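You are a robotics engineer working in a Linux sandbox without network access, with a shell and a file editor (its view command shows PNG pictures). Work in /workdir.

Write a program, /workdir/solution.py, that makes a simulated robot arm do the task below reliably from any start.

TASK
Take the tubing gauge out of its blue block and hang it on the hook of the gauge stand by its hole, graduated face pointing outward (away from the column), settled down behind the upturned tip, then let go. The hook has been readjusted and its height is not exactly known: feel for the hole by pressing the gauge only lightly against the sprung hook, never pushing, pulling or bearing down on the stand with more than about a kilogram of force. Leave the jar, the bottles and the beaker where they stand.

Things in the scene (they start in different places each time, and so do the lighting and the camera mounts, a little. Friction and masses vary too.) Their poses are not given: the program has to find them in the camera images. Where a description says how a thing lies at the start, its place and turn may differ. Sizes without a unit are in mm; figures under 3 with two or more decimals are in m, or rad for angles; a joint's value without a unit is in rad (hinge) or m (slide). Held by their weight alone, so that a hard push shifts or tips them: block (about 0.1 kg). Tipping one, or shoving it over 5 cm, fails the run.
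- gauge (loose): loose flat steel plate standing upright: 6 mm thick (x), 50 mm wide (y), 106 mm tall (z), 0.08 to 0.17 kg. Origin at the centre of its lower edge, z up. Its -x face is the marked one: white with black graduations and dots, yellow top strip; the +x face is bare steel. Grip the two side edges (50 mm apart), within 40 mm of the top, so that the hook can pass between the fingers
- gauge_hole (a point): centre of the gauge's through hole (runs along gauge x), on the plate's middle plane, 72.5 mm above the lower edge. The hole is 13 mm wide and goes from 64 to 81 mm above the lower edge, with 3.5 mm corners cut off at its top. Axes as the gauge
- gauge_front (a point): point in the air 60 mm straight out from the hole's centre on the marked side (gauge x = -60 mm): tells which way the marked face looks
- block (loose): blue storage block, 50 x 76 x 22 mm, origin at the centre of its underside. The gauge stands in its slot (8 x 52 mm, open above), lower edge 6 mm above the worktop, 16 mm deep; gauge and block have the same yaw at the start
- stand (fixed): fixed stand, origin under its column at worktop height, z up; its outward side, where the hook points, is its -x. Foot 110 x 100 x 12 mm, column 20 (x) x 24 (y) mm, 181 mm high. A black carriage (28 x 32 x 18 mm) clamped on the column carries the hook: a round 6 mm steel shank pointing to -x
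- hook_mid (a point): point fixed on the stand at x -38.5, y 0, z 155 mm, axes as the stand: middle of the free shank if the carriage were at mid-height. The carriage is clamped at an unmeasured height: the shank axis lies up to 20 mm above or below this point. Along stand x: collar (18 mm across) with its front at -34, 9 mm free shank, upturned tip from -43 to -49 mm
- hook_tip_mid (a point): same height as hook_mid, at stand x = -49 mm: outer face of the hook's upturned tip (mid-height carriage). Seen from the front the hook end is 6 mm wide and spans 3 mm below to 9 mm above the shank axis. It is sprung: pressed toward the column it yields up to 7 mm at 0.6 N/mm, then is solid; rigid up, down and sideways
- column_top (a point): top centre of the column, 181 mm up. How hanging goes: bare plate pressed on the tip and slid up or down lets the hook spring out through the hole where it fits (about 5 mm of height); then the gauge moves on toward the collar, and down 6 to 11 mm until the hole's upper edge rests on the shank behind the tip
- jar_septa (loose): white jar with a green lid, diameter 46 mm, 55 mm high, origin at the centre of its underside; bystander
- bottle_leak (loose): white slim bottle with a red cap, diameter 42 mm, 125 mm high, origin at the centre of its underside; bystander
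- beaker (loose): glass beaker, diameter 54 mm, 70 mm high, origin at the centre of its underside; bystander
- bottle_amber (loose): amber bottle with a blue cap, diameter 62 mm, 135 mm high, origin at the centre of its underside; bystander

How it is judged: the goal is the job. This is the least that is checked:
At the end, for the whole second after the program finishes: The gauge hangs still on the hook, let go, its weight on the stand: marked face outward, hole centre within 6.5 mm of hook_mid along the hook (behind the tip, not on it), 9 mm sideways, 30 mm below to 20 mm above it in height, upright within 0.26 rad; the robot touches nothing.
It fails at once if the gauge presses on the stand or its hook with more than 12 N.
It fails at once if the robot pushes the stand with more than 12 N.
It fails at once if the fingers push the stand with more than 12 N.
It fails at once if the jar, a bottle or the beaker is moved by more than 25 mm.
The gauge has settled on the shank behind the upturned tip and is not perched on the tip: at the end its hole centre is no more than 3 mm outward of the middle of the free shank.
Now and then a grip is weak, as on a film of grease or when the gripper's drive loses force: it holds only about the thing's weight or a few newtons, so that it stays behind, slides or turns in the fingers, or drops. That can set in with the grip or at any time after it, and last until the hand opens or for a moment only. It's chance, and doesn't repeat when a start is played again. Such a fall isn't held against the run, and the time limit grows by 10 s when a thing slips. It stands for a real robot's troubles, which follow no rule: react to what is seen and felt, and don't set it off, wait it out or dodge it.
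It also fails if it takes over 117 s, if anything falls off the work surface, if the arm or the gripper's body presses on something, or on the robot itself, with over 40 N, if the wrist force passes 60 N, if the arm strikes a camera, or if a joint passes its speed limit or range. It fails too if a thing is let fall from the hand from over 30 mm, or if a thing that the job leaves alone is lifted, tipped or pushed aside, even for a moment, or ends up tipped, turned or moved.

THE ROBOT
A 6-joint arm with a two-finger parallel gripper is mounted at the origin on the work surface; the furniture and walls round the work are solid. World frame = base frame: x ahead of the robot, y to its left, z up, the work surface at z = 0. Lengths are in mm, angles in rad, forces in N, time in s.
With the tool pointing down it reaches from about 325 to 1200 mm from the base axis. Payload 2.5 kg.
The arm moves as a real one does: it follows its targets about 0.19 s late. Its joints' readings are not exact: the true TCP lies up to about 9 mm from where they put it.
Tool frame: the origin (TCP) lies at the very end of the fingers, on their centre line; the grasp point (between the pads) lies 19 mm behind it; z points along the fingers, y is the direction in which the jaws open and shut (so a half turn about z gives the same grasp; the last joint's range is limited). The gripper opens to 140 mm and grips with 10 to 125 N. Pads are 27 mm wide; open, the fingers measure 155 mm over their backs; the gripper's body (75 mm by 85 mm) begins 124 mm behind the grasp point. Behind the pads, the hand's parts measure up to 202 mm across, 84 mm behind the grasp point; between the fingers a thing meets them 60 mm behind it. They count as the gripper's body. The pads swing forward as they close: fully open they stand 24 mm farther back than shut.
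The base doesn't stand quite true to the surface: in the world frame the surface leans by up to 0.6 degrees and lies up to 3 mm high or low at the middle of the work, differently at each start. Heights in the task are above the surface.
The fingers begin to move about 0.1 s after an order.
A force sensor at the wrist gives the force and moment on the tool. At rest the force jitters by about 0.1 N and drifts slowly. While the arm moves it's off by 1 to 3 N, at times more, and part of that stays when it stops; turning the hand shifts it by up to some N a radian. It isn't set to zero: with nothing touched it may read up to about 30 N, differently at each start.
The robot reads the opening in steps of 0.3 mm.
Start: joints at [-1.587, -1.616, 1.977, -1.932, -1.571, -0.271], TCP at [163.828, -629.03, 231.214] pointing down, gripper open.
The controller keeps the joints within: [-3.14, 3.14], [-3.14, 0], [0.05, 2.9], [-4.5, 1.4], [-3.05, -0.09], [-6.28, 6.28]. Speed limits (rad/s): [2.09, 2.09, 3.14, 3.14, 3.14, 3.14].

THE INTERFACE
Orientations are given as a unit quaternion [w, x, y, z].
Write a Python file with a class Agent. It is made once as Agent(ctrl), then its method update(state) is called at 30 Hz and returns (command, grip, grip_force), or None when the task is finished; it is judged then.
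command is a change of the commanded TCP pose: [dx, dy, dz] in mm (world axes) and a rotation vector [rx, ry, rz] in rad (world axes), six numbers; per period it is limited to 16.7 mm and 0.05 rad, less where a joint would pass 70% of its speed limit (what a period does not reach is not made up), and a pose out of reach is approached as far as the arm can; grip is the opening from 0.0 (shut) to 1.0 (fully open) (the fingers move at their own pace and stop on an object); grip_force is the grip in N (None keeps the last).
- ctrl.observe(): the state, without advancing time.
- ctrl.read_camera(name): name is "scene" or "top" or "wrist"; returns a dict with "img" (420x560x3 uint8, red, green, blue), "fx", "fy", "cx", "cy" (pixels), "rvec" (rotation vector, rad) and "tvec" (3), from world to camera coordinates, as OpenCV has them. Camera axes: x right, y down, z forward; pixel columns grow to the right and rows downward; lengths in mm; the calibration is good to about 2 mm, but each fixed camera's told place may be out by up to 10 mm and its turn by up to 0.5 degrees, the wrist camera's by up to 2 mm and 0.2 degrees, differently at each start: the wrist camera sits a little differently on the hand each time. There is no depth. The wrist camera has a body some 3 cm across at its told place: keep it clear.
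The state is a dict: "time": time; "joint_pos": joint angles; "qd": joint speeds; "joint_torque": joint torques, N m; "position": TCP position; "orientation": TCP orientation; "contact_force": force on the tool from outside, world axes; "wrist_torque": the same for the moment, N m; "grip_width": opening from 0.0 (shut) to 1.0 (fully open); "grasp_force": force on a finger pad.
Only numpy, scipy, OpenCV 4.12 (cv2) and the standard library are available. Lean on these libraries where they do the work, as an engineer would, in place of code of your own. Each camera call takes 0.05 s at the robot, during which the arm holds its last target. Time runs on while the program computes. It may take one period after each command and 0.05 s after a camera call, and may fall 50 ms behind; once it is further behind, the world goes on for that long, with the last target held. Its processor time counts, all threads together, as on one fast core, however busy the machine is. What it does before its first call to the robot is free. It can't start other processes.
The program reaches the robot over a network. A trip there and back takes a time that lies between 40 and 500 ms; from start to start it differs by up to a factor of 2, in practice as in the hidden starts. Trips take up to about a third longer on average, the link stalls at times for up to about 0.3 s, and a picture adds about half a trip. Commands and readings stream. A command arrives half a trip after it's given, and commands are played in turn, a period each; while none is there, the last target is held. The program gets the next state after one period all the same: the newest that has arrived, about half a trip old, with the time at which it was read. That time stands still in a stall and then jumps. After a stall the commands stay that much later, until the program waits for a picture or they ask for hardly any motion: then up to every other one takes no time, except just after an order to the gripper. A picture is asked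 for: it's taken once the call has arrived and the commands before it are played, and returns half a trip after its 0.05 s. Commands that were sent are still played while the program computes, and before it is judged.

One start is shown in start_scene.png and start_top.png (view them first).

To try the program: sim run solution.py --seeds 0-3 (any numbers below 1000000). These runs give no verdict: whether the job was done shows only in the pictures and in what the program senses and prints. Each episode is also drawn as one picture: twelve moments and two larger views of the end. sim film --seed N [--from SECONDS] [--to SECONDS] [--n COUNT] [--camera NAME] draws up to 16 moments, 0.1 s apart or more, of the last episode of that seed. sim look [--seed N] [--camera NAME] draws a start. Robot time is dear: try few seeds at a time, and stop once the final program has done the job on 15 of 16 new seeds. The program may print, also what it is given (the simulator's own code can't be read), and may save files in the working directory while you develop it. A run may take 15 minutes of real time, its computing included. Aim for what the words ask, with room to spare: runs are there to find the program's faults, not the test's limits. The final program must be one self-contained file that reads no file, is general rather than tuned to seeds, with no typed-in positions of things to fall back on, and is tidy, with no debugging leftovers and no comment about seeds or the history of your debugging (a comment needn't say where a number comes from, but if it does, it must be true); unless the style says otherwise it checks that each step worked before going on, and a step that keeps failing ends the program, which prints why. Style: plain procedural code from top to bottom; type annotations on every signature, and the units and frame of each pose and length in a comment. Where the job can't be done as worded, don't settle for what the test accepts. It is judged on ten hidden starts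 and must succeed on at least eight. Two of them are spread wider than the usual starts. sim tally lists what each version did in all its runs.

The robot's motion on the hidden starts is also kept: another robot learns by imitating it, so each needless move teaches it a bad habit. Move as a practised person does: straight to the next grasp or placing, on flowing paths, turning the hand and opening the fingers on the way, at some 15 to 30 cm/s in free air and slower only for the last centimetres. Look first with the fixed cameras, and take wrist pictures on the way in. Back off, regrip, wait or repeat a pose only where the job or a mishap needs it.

View /workdir/start_scene.png

View /workdir/start_top.png

```bash
cd /workdir; ls -la; sim --help; sim run --help; sim look --help; sim film --help; nproc; python3 -V
```

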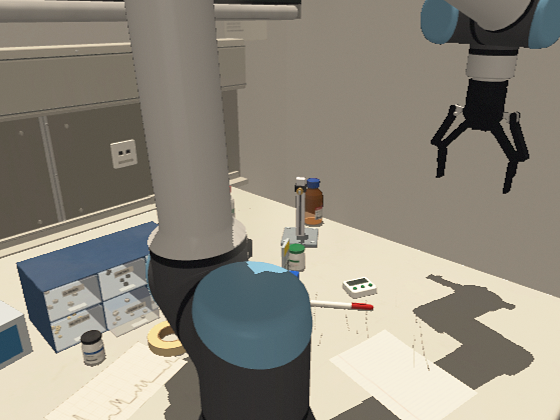

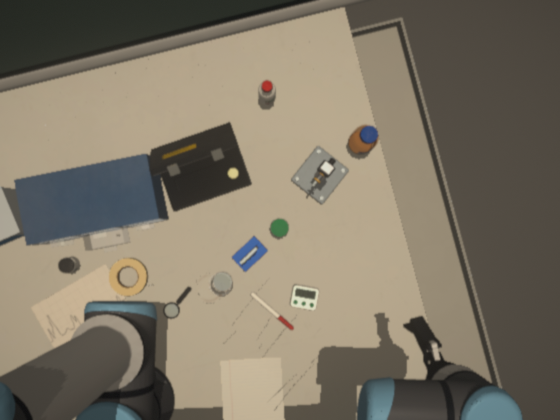

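```text
total 512
drwxr-xr-x  3 agent agent   4096 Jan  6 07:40 .
drwxr-xr-x 23 root  root    4096 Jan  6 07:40 ..
drwxr-xr-x  2 agent agent   4096 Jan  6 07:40 pics
-rw-r--r--  1 agent agent 297320 Jan  1  1970 start_scene.png
-rw-r--r--  1 agent agent 211208 Jan  1  1970 start_top.png
usage: sim [-h] {run,look,film,tally} ...

positional arguments:
  {run,look,film,tally}

options:
  -h, --help            show this help message and exit
usage: sim run [-h] [--seeds SEEDS] [--film] program

positional arguments:
  program

options:
  -h, --help     show this help message and exit
  --seeds SEEDS
  --film
usage: sim look [-h] [--seed SEED] [--camera CAMERA]

options:
  -h, --help       show this help message and exit
  --seed SEED
  --camera CAMERA
usage: sim film [-h] [--seed SEED] [--from START] [--to STOP] [--n N]
                [--camera CAMERA]

options:
  -h, --help       show this help message and exit
  --seed SEED
  --from START
  --to STOP
  --n N
  --camera CAMERA
4
Python 3.13.15
```

```bash
cd /workdir; for s in 1 2 3 4 5 6; do sim look --seed $s --camera top; done; sim look --seed 1 --camera wrist; sim look --seed 1;  ls pics; python3 -c "import cv2,scipy,numpy;print(cv2.__version__,scipy.__version__,numpy.__version__)"; pip list 2>/dev/null
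```

```text
picture: /workdir/pics/look_1.png
picture: /workdir/pics/look_2.png
picture: /workdir/pics/look_3.png
picture: /workdir/pics/look_4.png
picture: /workdir/pics/look_5.png
picture: /workdir/pics/look_6.png
picture: /workdir/pics/look_7.png
picture: /workdir/pics/look_8.png
look_1.png
look_2.png
look_3.png
look_4.png
look_5.png
look_6.png
look_7.png
look_8.png
4.12.0 1.16.1 2.3.5
```

```bash
cd /workdir; cat > mont.py <<'E'
import sys,cv2,numpy as np
out=sys.argv[1];c=int(sys.argv[2]);ims=[cv2.imread(f) for f in sys.argv[3:]]
while len(ims)%c: ims.append(ims[0]*0)
cv2.imwrite(out,np.vstack([np.hstack(ims[i:i+c]) for i in range(0,len(ims),c)]))
E
python3 -c "
import cv2,glob
for f in sorted(glob.glob('pics/*')):print(f,cv2.imread(f).shape)"
python3 mont.py m.png 3 pics/look_[1-8].png
```

View /workdir/m.png

```text
pics/look_1.png (420, 560, 3)
pics/look_2.png (420, 560, 3)
pics/look_3.png (420, 560, 3)
pics/look_4.png (420, 560, 3)
pics/look_5.png (420, 560, 3)
pics/look_6.png (420, 560, 3)
pics/look_7.png (420, 560, 3)
pics/look_8.png (420, 560, 3)
```

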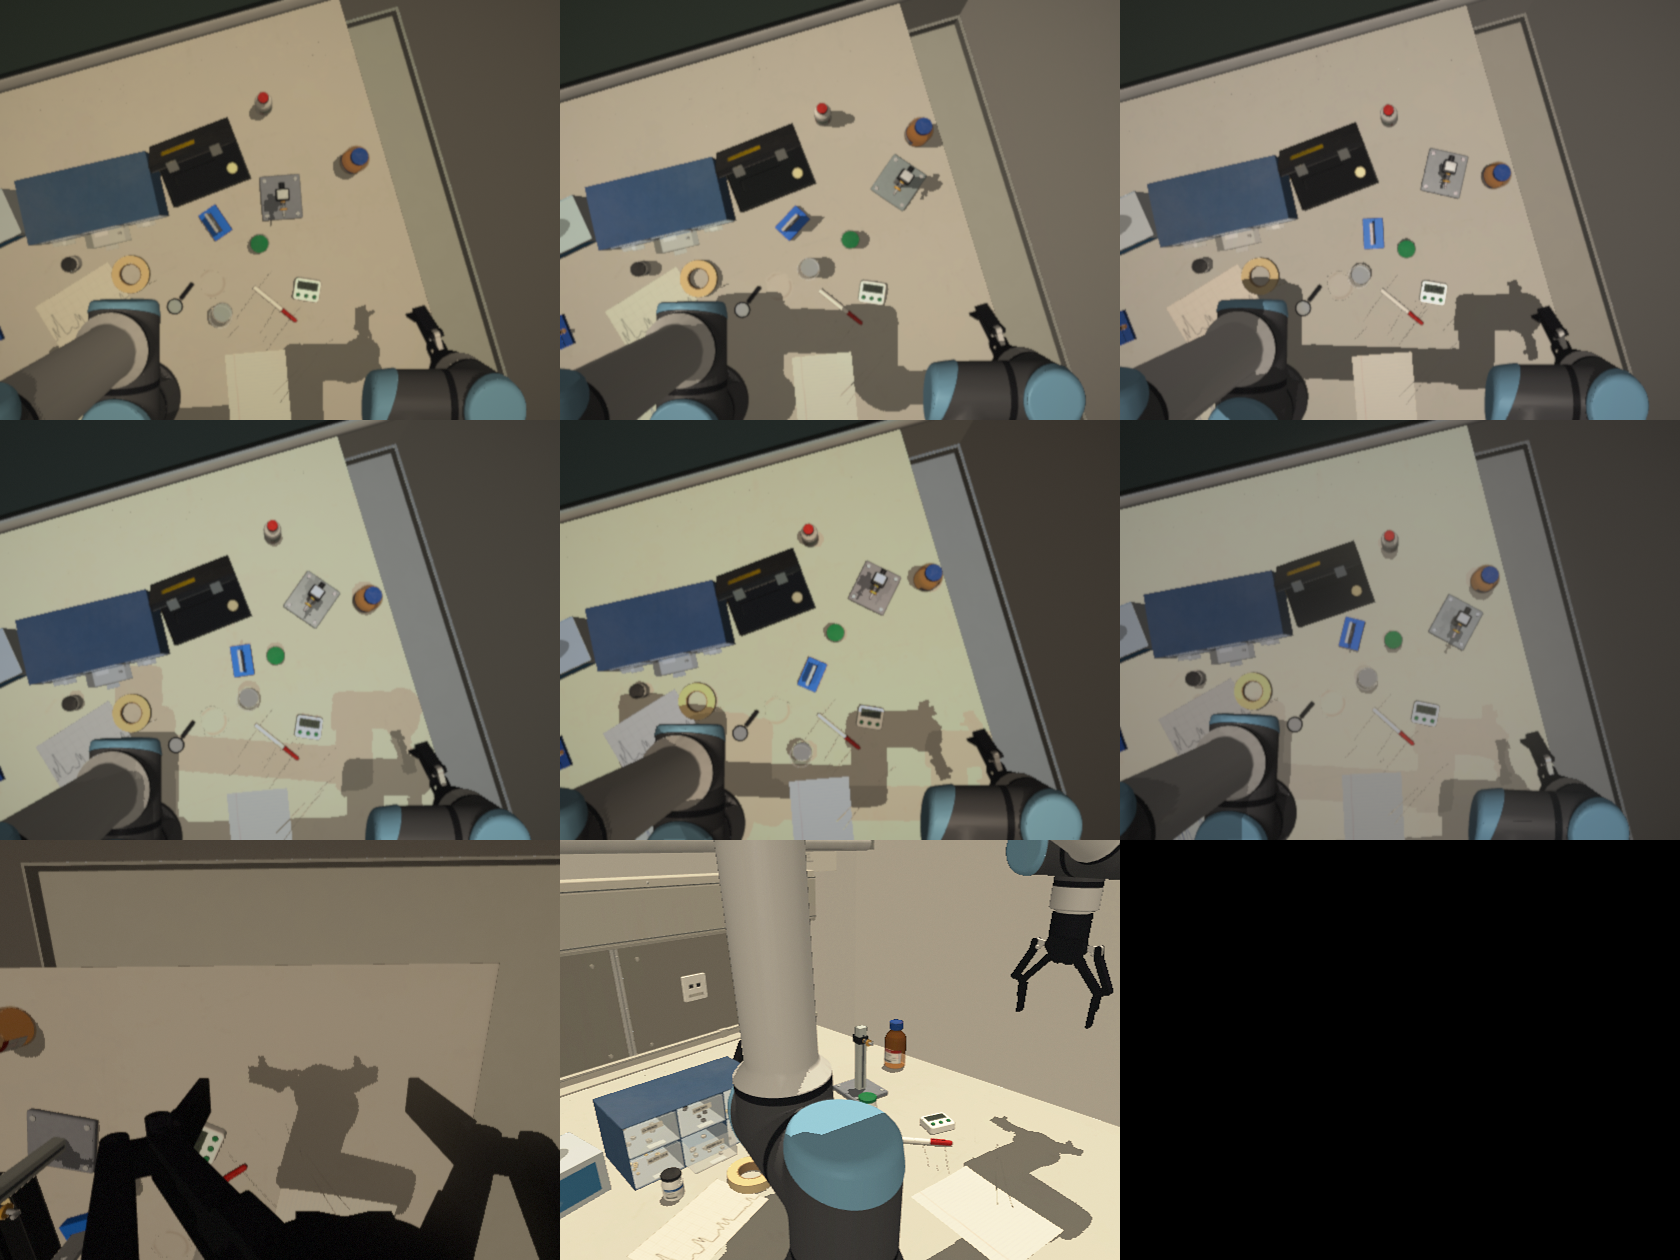

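```bash
cd /workdir; mkdir -p d; cat > probe0.py <<'E'
import numpy as np, cv2, pickle, time, os
from scipy.spatial.transform import Rotation as R
np.set_printoptions(precision=3,suppress=True)
class Agent:
    def __init__(s,ctrl):
        s.c=ctrl; s.n=0
        st=ctrl.observe(); print(st)
        out={'st':st}
        for n in ['top','scene','wrist']:
            c=ctrl.read_camera(n); out[n]=c
            Rm=cv2.Rodrigues(np.array(c['rvec'],float))[0]; p=-Rm.T@np.array(c['tvec']).ravel()
            print(n,c['fx'],c['fy'],c['cx'],c['cy'],p,'\n',Rm.T, ctrl.observe()['time'], c.keys())
        q=st['orientation']; Rt=R.from_quat([*q[1:],q[0]]).as_matrix()
        print('tool',Rt,'\ncam in tool',Rt.T@(p-st['position']),'\n',Rt.T@Rm.T)
        pickle.dump(out,open('d/start_%d.pkl'%len(os.listdir('d')),'wb'))
    def update(s,st):
        s.n+=1
        print(s.n,round(st['time'],3),np.array(st['position']),np.array(st['contact_force']),st['grip_width'])
        if s.n>35: return None
        return ([0,0,3 if 3<s.n<14 else 0,0,0,0],1.0 if s.n<4 else .5,None)
E
sim run probe0.py --seeds 1; ls d pics
```

```text
seed 1: ran (3.92 s)
  peaks (forces smoothed over 0.04 s; joint_speed as a share of its limit): {'wrist_N': 0.87, 'joint_speed': 0.05}
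  printed:
    {'time': 0.0, 'joint_pos': array([-1.587, -1.616,  1.977, -1.932, -1.571, -0.271]), 'qd': array([-0.   , -0.   , -0.001,  0.   ,  0.002,  0.001]), 'joint_torque': array([  0.413, -40.306, -44.466,  -4.276,   0.053,   0.044]), 'position': array([ 163.83 , -629.031,  231.21 ]), 'orientation': array([ 0.   ,  0.791, -0.612,  0.   ]), 'contact_force': array([  2.314, -14.568,  -6.632]), 'wrist_torque': array([ 0.038, -0.013,  0.05 ]), 'grasp_force': 0.0, 'grip_width': 0.9994285714285712}
    top 581.668355667437 581.668355667437 274.47154879974386 203.1894147592777 [ 434.582 -314.537 1434.292] 
     [[-0.019 -1.     0.018]
     [-1.     0.019 -0.004]
     [ 0.004 -0.018 -1.   ]] 0.2917 dict_keys(['img', 'fx', 'fy', 'cx', 'cy', 'rvec', 'tvec'])
    scene 476.87452813438915 476.87452813438915 283.01469500829324 209.41744335371322 [-417.611  261.432  588.596] 
     [[-0.526 -0.339  0.78 ]
     [-0.85   0.212 -0.482]
     [-0.002 -0.917 -0.4  ]] 0.7417 dict_keys(['img', 'fx', 'fy', 'cx', 'cy', 'rvec', 'tvec'])
    wrist 299.6986787995142 299.6986787995142 279.50446585754247 210.1617154539928 [ 206.007 -702.438  454.819] 
     [[-0.968 -0.243 -0.063]
     [-0.251  0.938  0.238]
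     [ 0.001  0.246 -0.969]] 1.2 dict_keys(['img', 'fx', 'fy', 'cx', 'cy', 'rvec', 'tvec'])
    tool [[ 0.252 -0.968 -0.   ]
     [-0.968 -0.252 -0.   ]
     [ 0.     0.    -1.   ]] 
    cam in tool [  81.668  -22.313 -223.608] 
     [[-0.001 -0.969 -0.246]
     [ 1.    -0.001  0.001]
     [-0.001 -0.246  0.969]]
    1 1.2 [ 163.828 -629.025  231.197] [  2.201 -14.507  -6.698] 0.9994285714285712
    2 1.217 [ 163.83  -629.029  231.217] [  2.281 -14.618  -6.622] 0.9994285714285712
    3 1.25 [ 163.83  -629.026  231.21 ] [  2.36  -14.667  -6.517] 0.9994285714285712
    4 1.3 [ 163.829 -629.026  231.212] [  2.296 -14.671  -6.628] 0.9994285714285712
    5 1.333 [ 163.823 -629.039  231.213] [  2.266 -14.486  -6.633] 0.9994285714285712
    6 1.367 [ 163.831 -629.028  231.213] [  2.189 -14.618  -6.558] 0.9994285714285712
    7 1.4 [ 163.836 -629.033  231.218] [  2.255 -14.604  -6.509] 0.9994285714285712
    8 1.433 [ 163.821 -629.033  231.22 ] [  2.51  -14.497  -6.727] 0.9994285714285712
    9 1.467 [ 163.817 -629.023  231.215] [  2.392 -14.438  -6.601] 0.9994285714285712
    10 1.467 [ 163.817 -629.023  231.215] [  2.392 -14.438  -6.601] 0.9994285714285712
    11 1.517 [ 163.839 -629.036  231.219] [  2.169 -14.463  -6.62 ] 0.9994285714285712
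    12 1.55 [ 163.818 -629.029  231.213] [  2.452 -14.64   -6.598] 0.9994285714285712
    13 1.592 [ 163.832 -629.028  231.223] [  2.205 -14.474  -6.576] 0.9994285714285712
    14 1.625 [ 163.821 -628.967  231.342] [  2.18  -14.351  -7.285] 0.9994285714285712
    15 1.633 [ 163.823 -628.934  231.416] [  2.152 -14.12   -7.456] 0.9994285714285712
    16 1.667 [ 163.817 -628.899  232.042] [  1.843 -14.134  -7.451] 0.9842857142857142
    17 1.733 [ 163.831 -628.899  234.4  ] [  2.318 -14.196  -7.828] 0.8707142857142856
    18 1.767 [ 163.834 -628.899  236.118] [  1.8   -14.235  -7.377] 0.810142857142857
    19 1.8 [ 163.835 -628.912  238.128] [  1.712 -13.864  -6.659] 0.7514642857142856
    20 1.825 [ 163.813 -628.937  239.818] [  2.378 -13.912  -6.521] 0.7060357142857142
    21 1.85 [ 163.823 -628.955  241.612] [  2.585 -14.098  -5.853] 0.6625
    22 1.883 [ 163.827 -628.995  244.183] [  1.924 -13.858  -6.18 ] 0.6019285714285714
    23 1.917 [ 163.823 -629.022  246.859] [  2.534 -14.498  -6.35 ] 0.5432499999999999
    24 1.95 [ 163.823 -629.044  249.612] [  3.332 -13.797  -6.997] 0.5053928571428571
    25 2.0 [ 163.829 -629.158  253.439] [  2.461 -14.256  -6.143] 0.4997142857142856
    26 2.033 [ 163.824 -629.208  255.463] [  2.502 -13.992  -5.984] 0.4997142857142856
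    27 2.067 [ 163.83  -629.234  257.027] [  2.188 -14.249  -6.271] 0.4997142857142856
    28 2.1 [ 163.827 -629.228  258.199] [  2.419 -14.314  -6.351] 0.4997142857142856
    29 2.133 [ 163.842 -629.206  259.049] [  1.889 -13.992  -6.564] 0.4997142857142856
    30 2.167 [ 163.824 -629.163  259.646] [  2.508 -14.224  -6.962] 0.4997142857142856
    31 2.167 [ 163.824 -629.163  259.646] [  2.508 -14.224  -6.962] 0.4997142857142856
    32 2.2 [ 163.823 -629.139  260.083] [  2.522 -14.302  -7.102] 0.4997142857142856
    33 2.233 [ 163.825 -629.112  260.423] [  2.797 -14.446  -6.917] 0.4997142857142856
    34 2.25 [ 163.835 -629.097  260.526] [  2.648 -14.366  -6.905] 0.4997142857142856
    35 2.283 [ 163.837 -629.09   260.732] [  2.66  -14.277  -6.668] 0.4997142857142856
    36 2.367 [ 163.827 -629.07   261.009] [  2.524 -14.367  -6.961] 0.4997142857142856
seed 1 drawn, picture: /workdir/pics/film_1_1.png
1 run
d:
start_0.pkl

pics:
film_1_1.png
look_1.png
look_2.png
look_3.png
look_4.png
look_5.png
look_6.png
look_7.png
look_8.png
```

```bash
cd /workdir; python3 -c "
import cv2,numpy as np
ims=[cv2.resize(cv2.imread(f'pics/look_{i}.png')[120:290,190:390],None,fx=3,fy=3,interpolation=cv2.INTER_CUBIC) for i in range(1,7)]
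cv2.imwrite('m.png',np.vstack([np.hstack(ims[:3]),np.hstack(ims[3:])]))"
```

View /workdir/m.png

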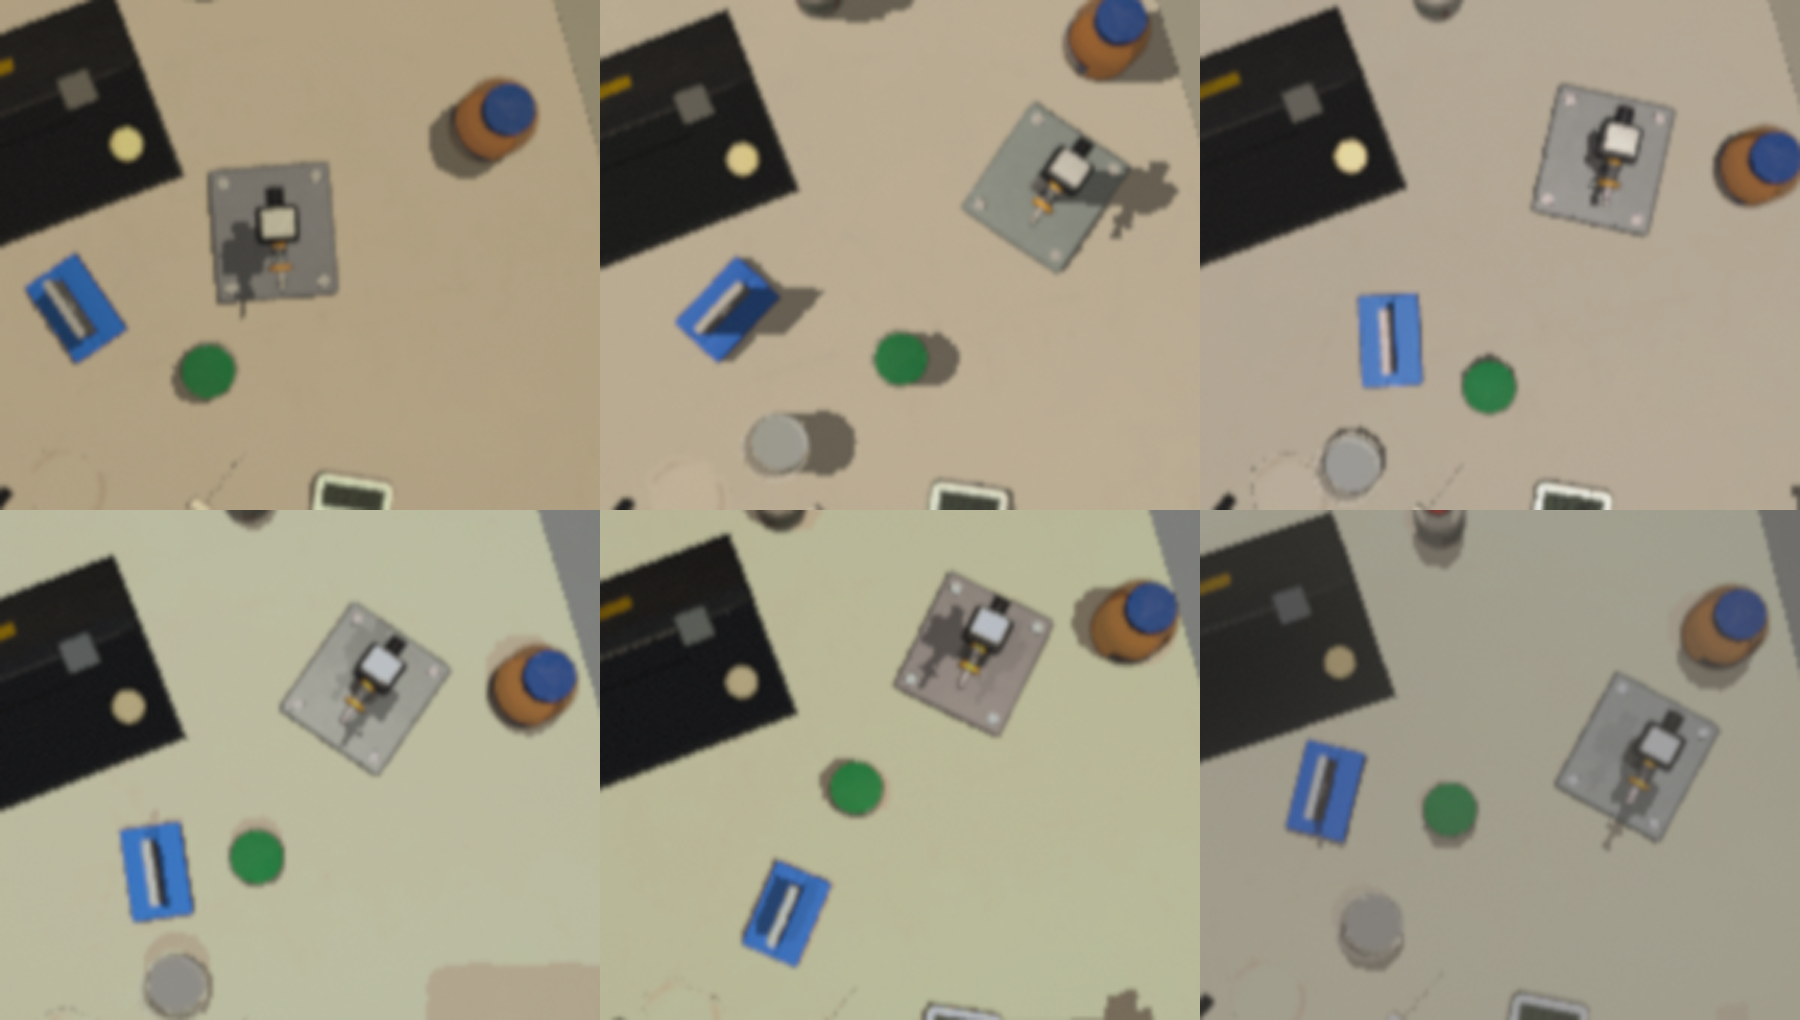

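```bash
cd /workdir; cat > ex.py <<'E'
import pickle,numpy as np,cv2
d=pickle.load(open('d/start_0.pkl','rb'))
c=d['top'];Rm=cv2.Rodrigues(np.array(c['rvec'],float))[0];p=-Rm.T@np.ravel(c['tvec'])
def bp(u,v,z):
    r=Rm.T@[(u-c['cx'])/c['fx'],(v-c['cy'])/c['fy'],1];return p+r*(z-p[2])/r[2]
f=lambda x,y,z:bp(190+(x+.5)/3-.5,120+(y+.5)/3-.5,z)
B=np.array([f(*q,22) for q in [(27,290),(75,254),(127,326),(77,364)]]);print(B.mean(0),np.degrees(np.arctan2(*(B[1]-B[0]+B[2]-B[3])[1::-1])))
S=np.array([f(*q,12) for q in [(208,172),(328,162),(339,294),(218,304)]]);print(S.mean(0),np.degrees(np.arctan2(*(S[0]-S[3]+S[1]-S[2])[1::-1])),f(277,223,181),S)
E
python3 ex.py
```

```text
[ 415.57653418 -176.09917621   22.        ] -54.00561830588678
[ 473.91196948 -336.52459293   12.        ] 3.4393390105918322 [ 476.34234136 -336.73880059  181.        ] [[ 524.65757293 -284.25742932   12.        ]
 [ 530.97632774 -382.31237848   12.        ]
 [ 423.13357517 -389.13545101   12.        ]
 [ 416.88040206 -290.39311289   12.        ]]
```

```bash
cd /workdir; cat > probe1.py <<'E'
import numpy as np, cv2, pickle
from scipy.spatial.transform import Rotation as R
np.set_printoptions(precision=3,suppress=True)
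def down(yaw): return R.from_euler('z',yaw,degrees=True)*R.from_euler('x',np.pi)
def u(y): return np.array([np.cos(np.radians(y)),np.sin(np.radians(y)),0])
class Agent:
    def __init__(s,ctrl):
        s.c=ctrl; s.st=ctrl.observe(); q=s.st['orientation']; s.R=R.from_quat([*q[1:],q[0]]); s.p=np.array(s.st['position']); s.g=1.; s.gen=s.run(); s.log=[]; s.pics=[]
    def move(s,p,r,v=200):
        p0,r0=s.p.copy(),s.R; rv=(r*r0.inv()).as_rotvec()
        n=int(max(np.linalg.norm(p-p0)/v*1.5,np.linalg.norm(rv)/.9*1.5,.5)*30)
        for i in range(1,n+1):
            t=i/n;a=t*t*(3-2*t);pn=p0+a*(p-p0);rn=R.from_rotvec(rv*a)*r0
            c=np.r_[pn-s.p,(rn*s.R.inv()).as_rotvec()];s.p,s.R=pn,rn;yield c
    def wait(s,n):
        for i in range(n): yield np.zeros(6)
    def pic(s,name='wrist'):
        c=s.c.read_camera(name);st=s.c.observe();s.pics.append((c,st))
        if name=='wrist':
            Rm=cv2.Rodrigues(np.array(c['rvec'],float))[0]; p=-Rm.T@np.array(c['tvec']).ravel();q=st['orientation']; Rt=R.from_quat([*q[1:],q[0]]).as_matrix()
            print(len(s.pics)-1,st['time'],Rt.T@(p-st['position']),R.from_matrix(Rt.T@Rm.T).as_rotvec(),st['position']-s.p,st['contact_force'])
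    def run(s):
        B=np.array([415.6,-176,0]);S=np.array([475,-336.6,0]);by=-54;sy=3.4;Z=np.array([0,0,1.])
        s.pic('top');s.pic('scene');s.pic()
        for p,y,g in [(np.array([310,-370,235.]),-65,1),(B+u(by)*60+Z*220,by,.7),(B+Z*150,by,.6),(B+Z*230,by,.36),(S-u(sy)*170+Z*200,sy,.36),(S-u(sy)*100+Z*170,sy,.36),(S-u(sy)*100+Z*200,sy+90,.36),(S-u(sy)*100+Z*170,sy+179,.36),(B+Z*230,by+180,.6),(B+Z*150,by+180,.6)]:
            s.g=g
            yield from s.move(p,down(y)); s.pic(); yield from s.wait(12); s.pic()
        pickle.dump((s.pics,s.log),open('d/p1.pkl','wb'))
    def update(s,st):
        s.st=st;s.log.append((st,s.p.copy()))
        c=next(s.gen,None)
        return None if c is None else (c,s.g,None)
E
sim run probe1.py --seeds 1; python3 -c "
import pickle,cv2,numpy as np
P,L=pickle.load(open('d/p1.pkl','rb'))
ims=[P[i][0]['img'][...,::-1] for i in [1,2]+list(range(4,23,2))]
cv2.imwrite('m.png',np.vstack([np.hstack(ims[i:i+3]) for i in range(0,12,3)]))"
```

View /workdir/m.png

```text
seed 1: ran (30.15 s)
  peaks (forces smoothed over 0.04 s; joint_speed as a share of its limit): {'wrist_N': 1.13, 'joint_speed': 0.4}
  printed:
    2 1.2 [  81.668  -22.316 -223.623] [-0.196 -0.195  1.563] [-0.002  0.006 -0.013] [  2.201 -14.507  -6.698]
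    3 3.8417 [  85.21   -17.287 -223.53 ] [-0.196 -0.195  1.566] [-0.898 -1.687  0.013] [  3.03  -13.153  -7.075]
    4 4.675 [  81.67   -22.317 -223.604] [-0.196 -0.195  1.563] [-0.005 -0.001  0.005] [  2.843 -13.712  -6.87 ]
    5 6.6667 [  83.482  -13.203 -224.247] [-0.196 -0.196  1.571] [-1.582 -1.664  0.172] [  3.733 -12.945  -6.134]
    6 7.475 [  81.675  -22.311 -223.608] [-0.196 -0.195  1.563] [-0.008  0.004  0.001] [  3.849 -12.883  -6.442]
    7 8.55 [  90.38   -22.341 -233.683] [-0.196 -0.195  1.563] [ 2.348 -3.192  4.66 ] [  3.159 -12.146  -7.098]
    8 9.4417 [  81.668  -22.315 -223.608] [-0.196 -0.195  1.563] [ 0.    -0.     0.005] [  3.485 -12.933  -6.561]
    9 10.4667 [  81.86   -22.34  -208.205] [-0.197 -0.195  1.563] [ 0.308 -0.307 -4.481] [  3.994 -13.056  -5.876]
    10 11.3167 [  81.674  -22.311 -223.601] [-0.196 -0.195  1.563] [-0.004  0.004  0.001] [  4.026 -12.905  -6.634]
    11 13.4417 [  86.4    -25.01  -224.566] [-0.194 -0.199  1.596] [1.226 1.847 0.356] [ 3.319 -8.806 -6.74 ]
    12 14.3 [  81.669  -22.31  -223.606] [-0.196 -0.195  1.563] [0.001 0.007 0.002] [ 4.149 -7.861 -6.665]
    13 15.3083 [  68.651  -22.081 -229.36 ] [-0.196 -0.194  1.563] [-5.188 -0.383  2.15 ] [ 4.202 -7.673 -7.644]
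    14 16.1667 [  81.663  -22.303 -223.619] [-0.196 -0.195  1.563] [-0.002  0.015 -0.009] [ 3.848 -8.179 -6.656]
    15 19.225 [  82.125  -20.513 -223.188] [-0.195 -0.198  1.585] [ 0.007 -0.001 -0.111] [-2.745 -6.011 -6.492]
    16 20.0833 [  81.669  -22.313 -223.597] [-0.196 -0.195  1.563] [-0.002 -0.001  0.012] [-2.745 -5.994 -6.586]
    17 23.125 [  82.187  -20.345 -224.068] [-0.194 -0.198  1.587] [0.004 0.007 0.084] [ -5.587 -12.191  -6.5  ]
    18 23.9333 [  81.675  -22.314 -223.607] [-0.196 -0.195  1.563] [0.003 0.006 0.002] [ -5.31  -12.267  -6.363]
    19 26.0417 [  76.685  -30.063 -221.406] [-0.199 -0.19   1.527] [-0.311 -1.498 -0.493] [-4.581 -7.861 -6.295]
    20 26.8 [  81.672  -22.315 -223.611] [-0.196 -0.195  1.563] [-0.002 -0.002 -0.004] [-5.105 -7.951 -6.605]
    21 27.8583 [  81.428  -22.268 -236.811] [-0.196 -0.195  1.563] [-0.077  0.055  5.401] [-4.964 -7.337 -7.264]
    22 28.725 [  81.672  -22.312 -223.604] [-0.196 -0.195  1.563] [-0.003 -0.004  0.01 ] [-4.871 -7.776 -6.594]
seed 1 drawn, picture: /workdir/pics/film_2_1.png
1 run
```

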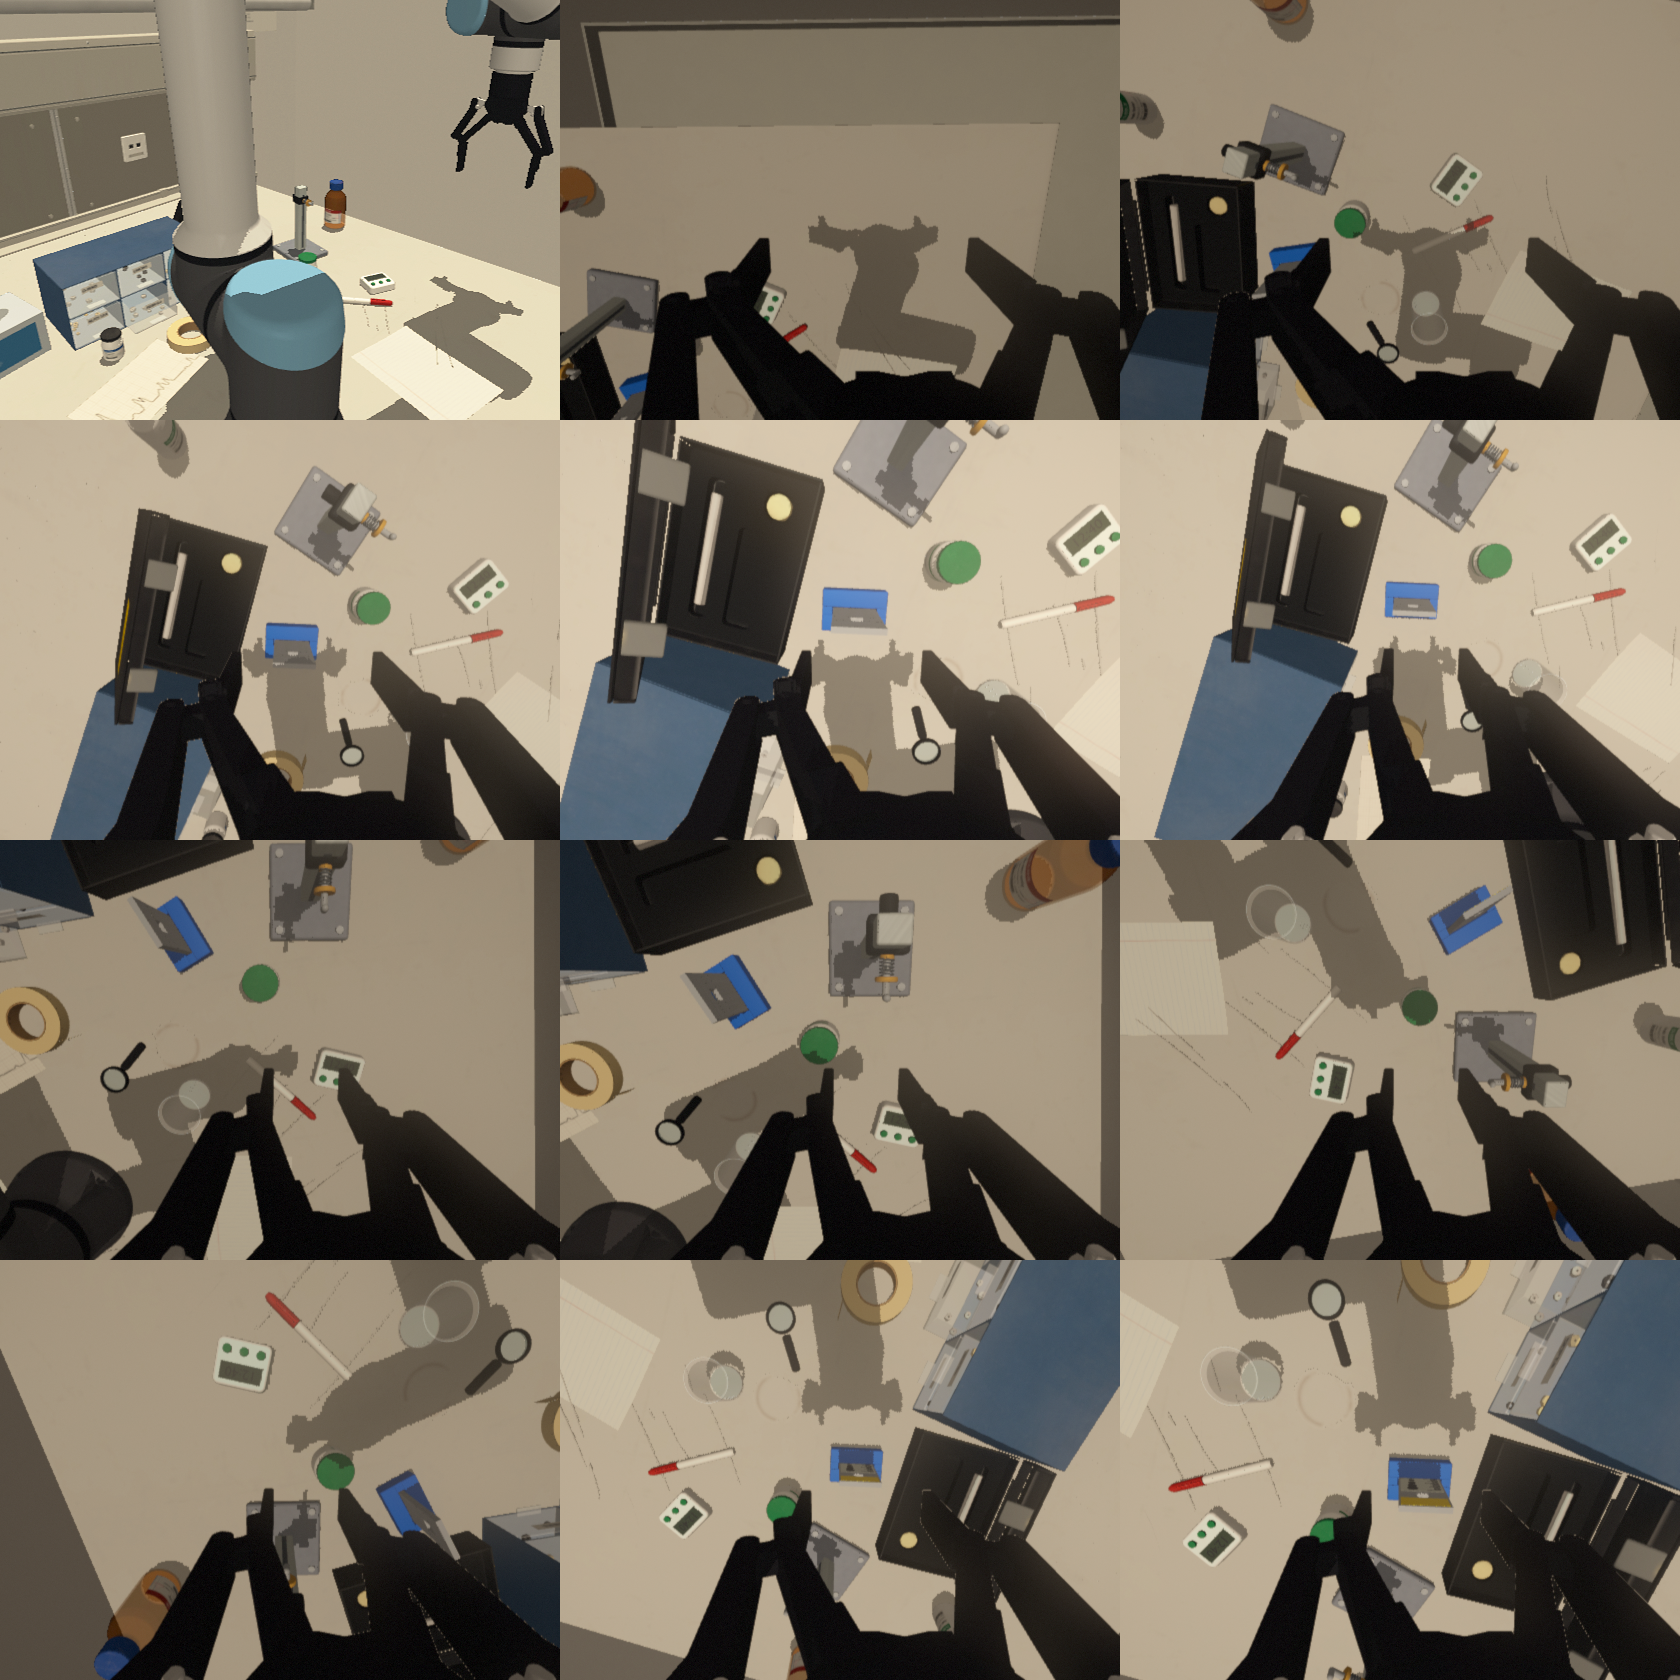

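```bash
cd /workdir; python3 -c "
import pickle,cv2,numpy as np
P,L=pickle.load(open('d/p1.pkl','rb'))
def cr(i,x,y):
    x=max(x-60,0);y=max(y-60,0)
    return cv2.resize(P[i][0]['img'][y:y+120,x:x+120,::-1],None,fx=5,fy=5,interpolation=cv2.INTER_CUBIC)
ims=[cr(4,165,155),cr(6,340,100),cr(14,318,108),cr(16,400,220),cr(1,300,215),cr(12,315,55),cr(8,295,195),cr(22,300,222),cr(14,165,150)]
cv2.imwrite('m.png',np.vstack([np.hstack(ims[i:i+3]) for i in range(0,9,3)]))"
```

View /workdir/m.png

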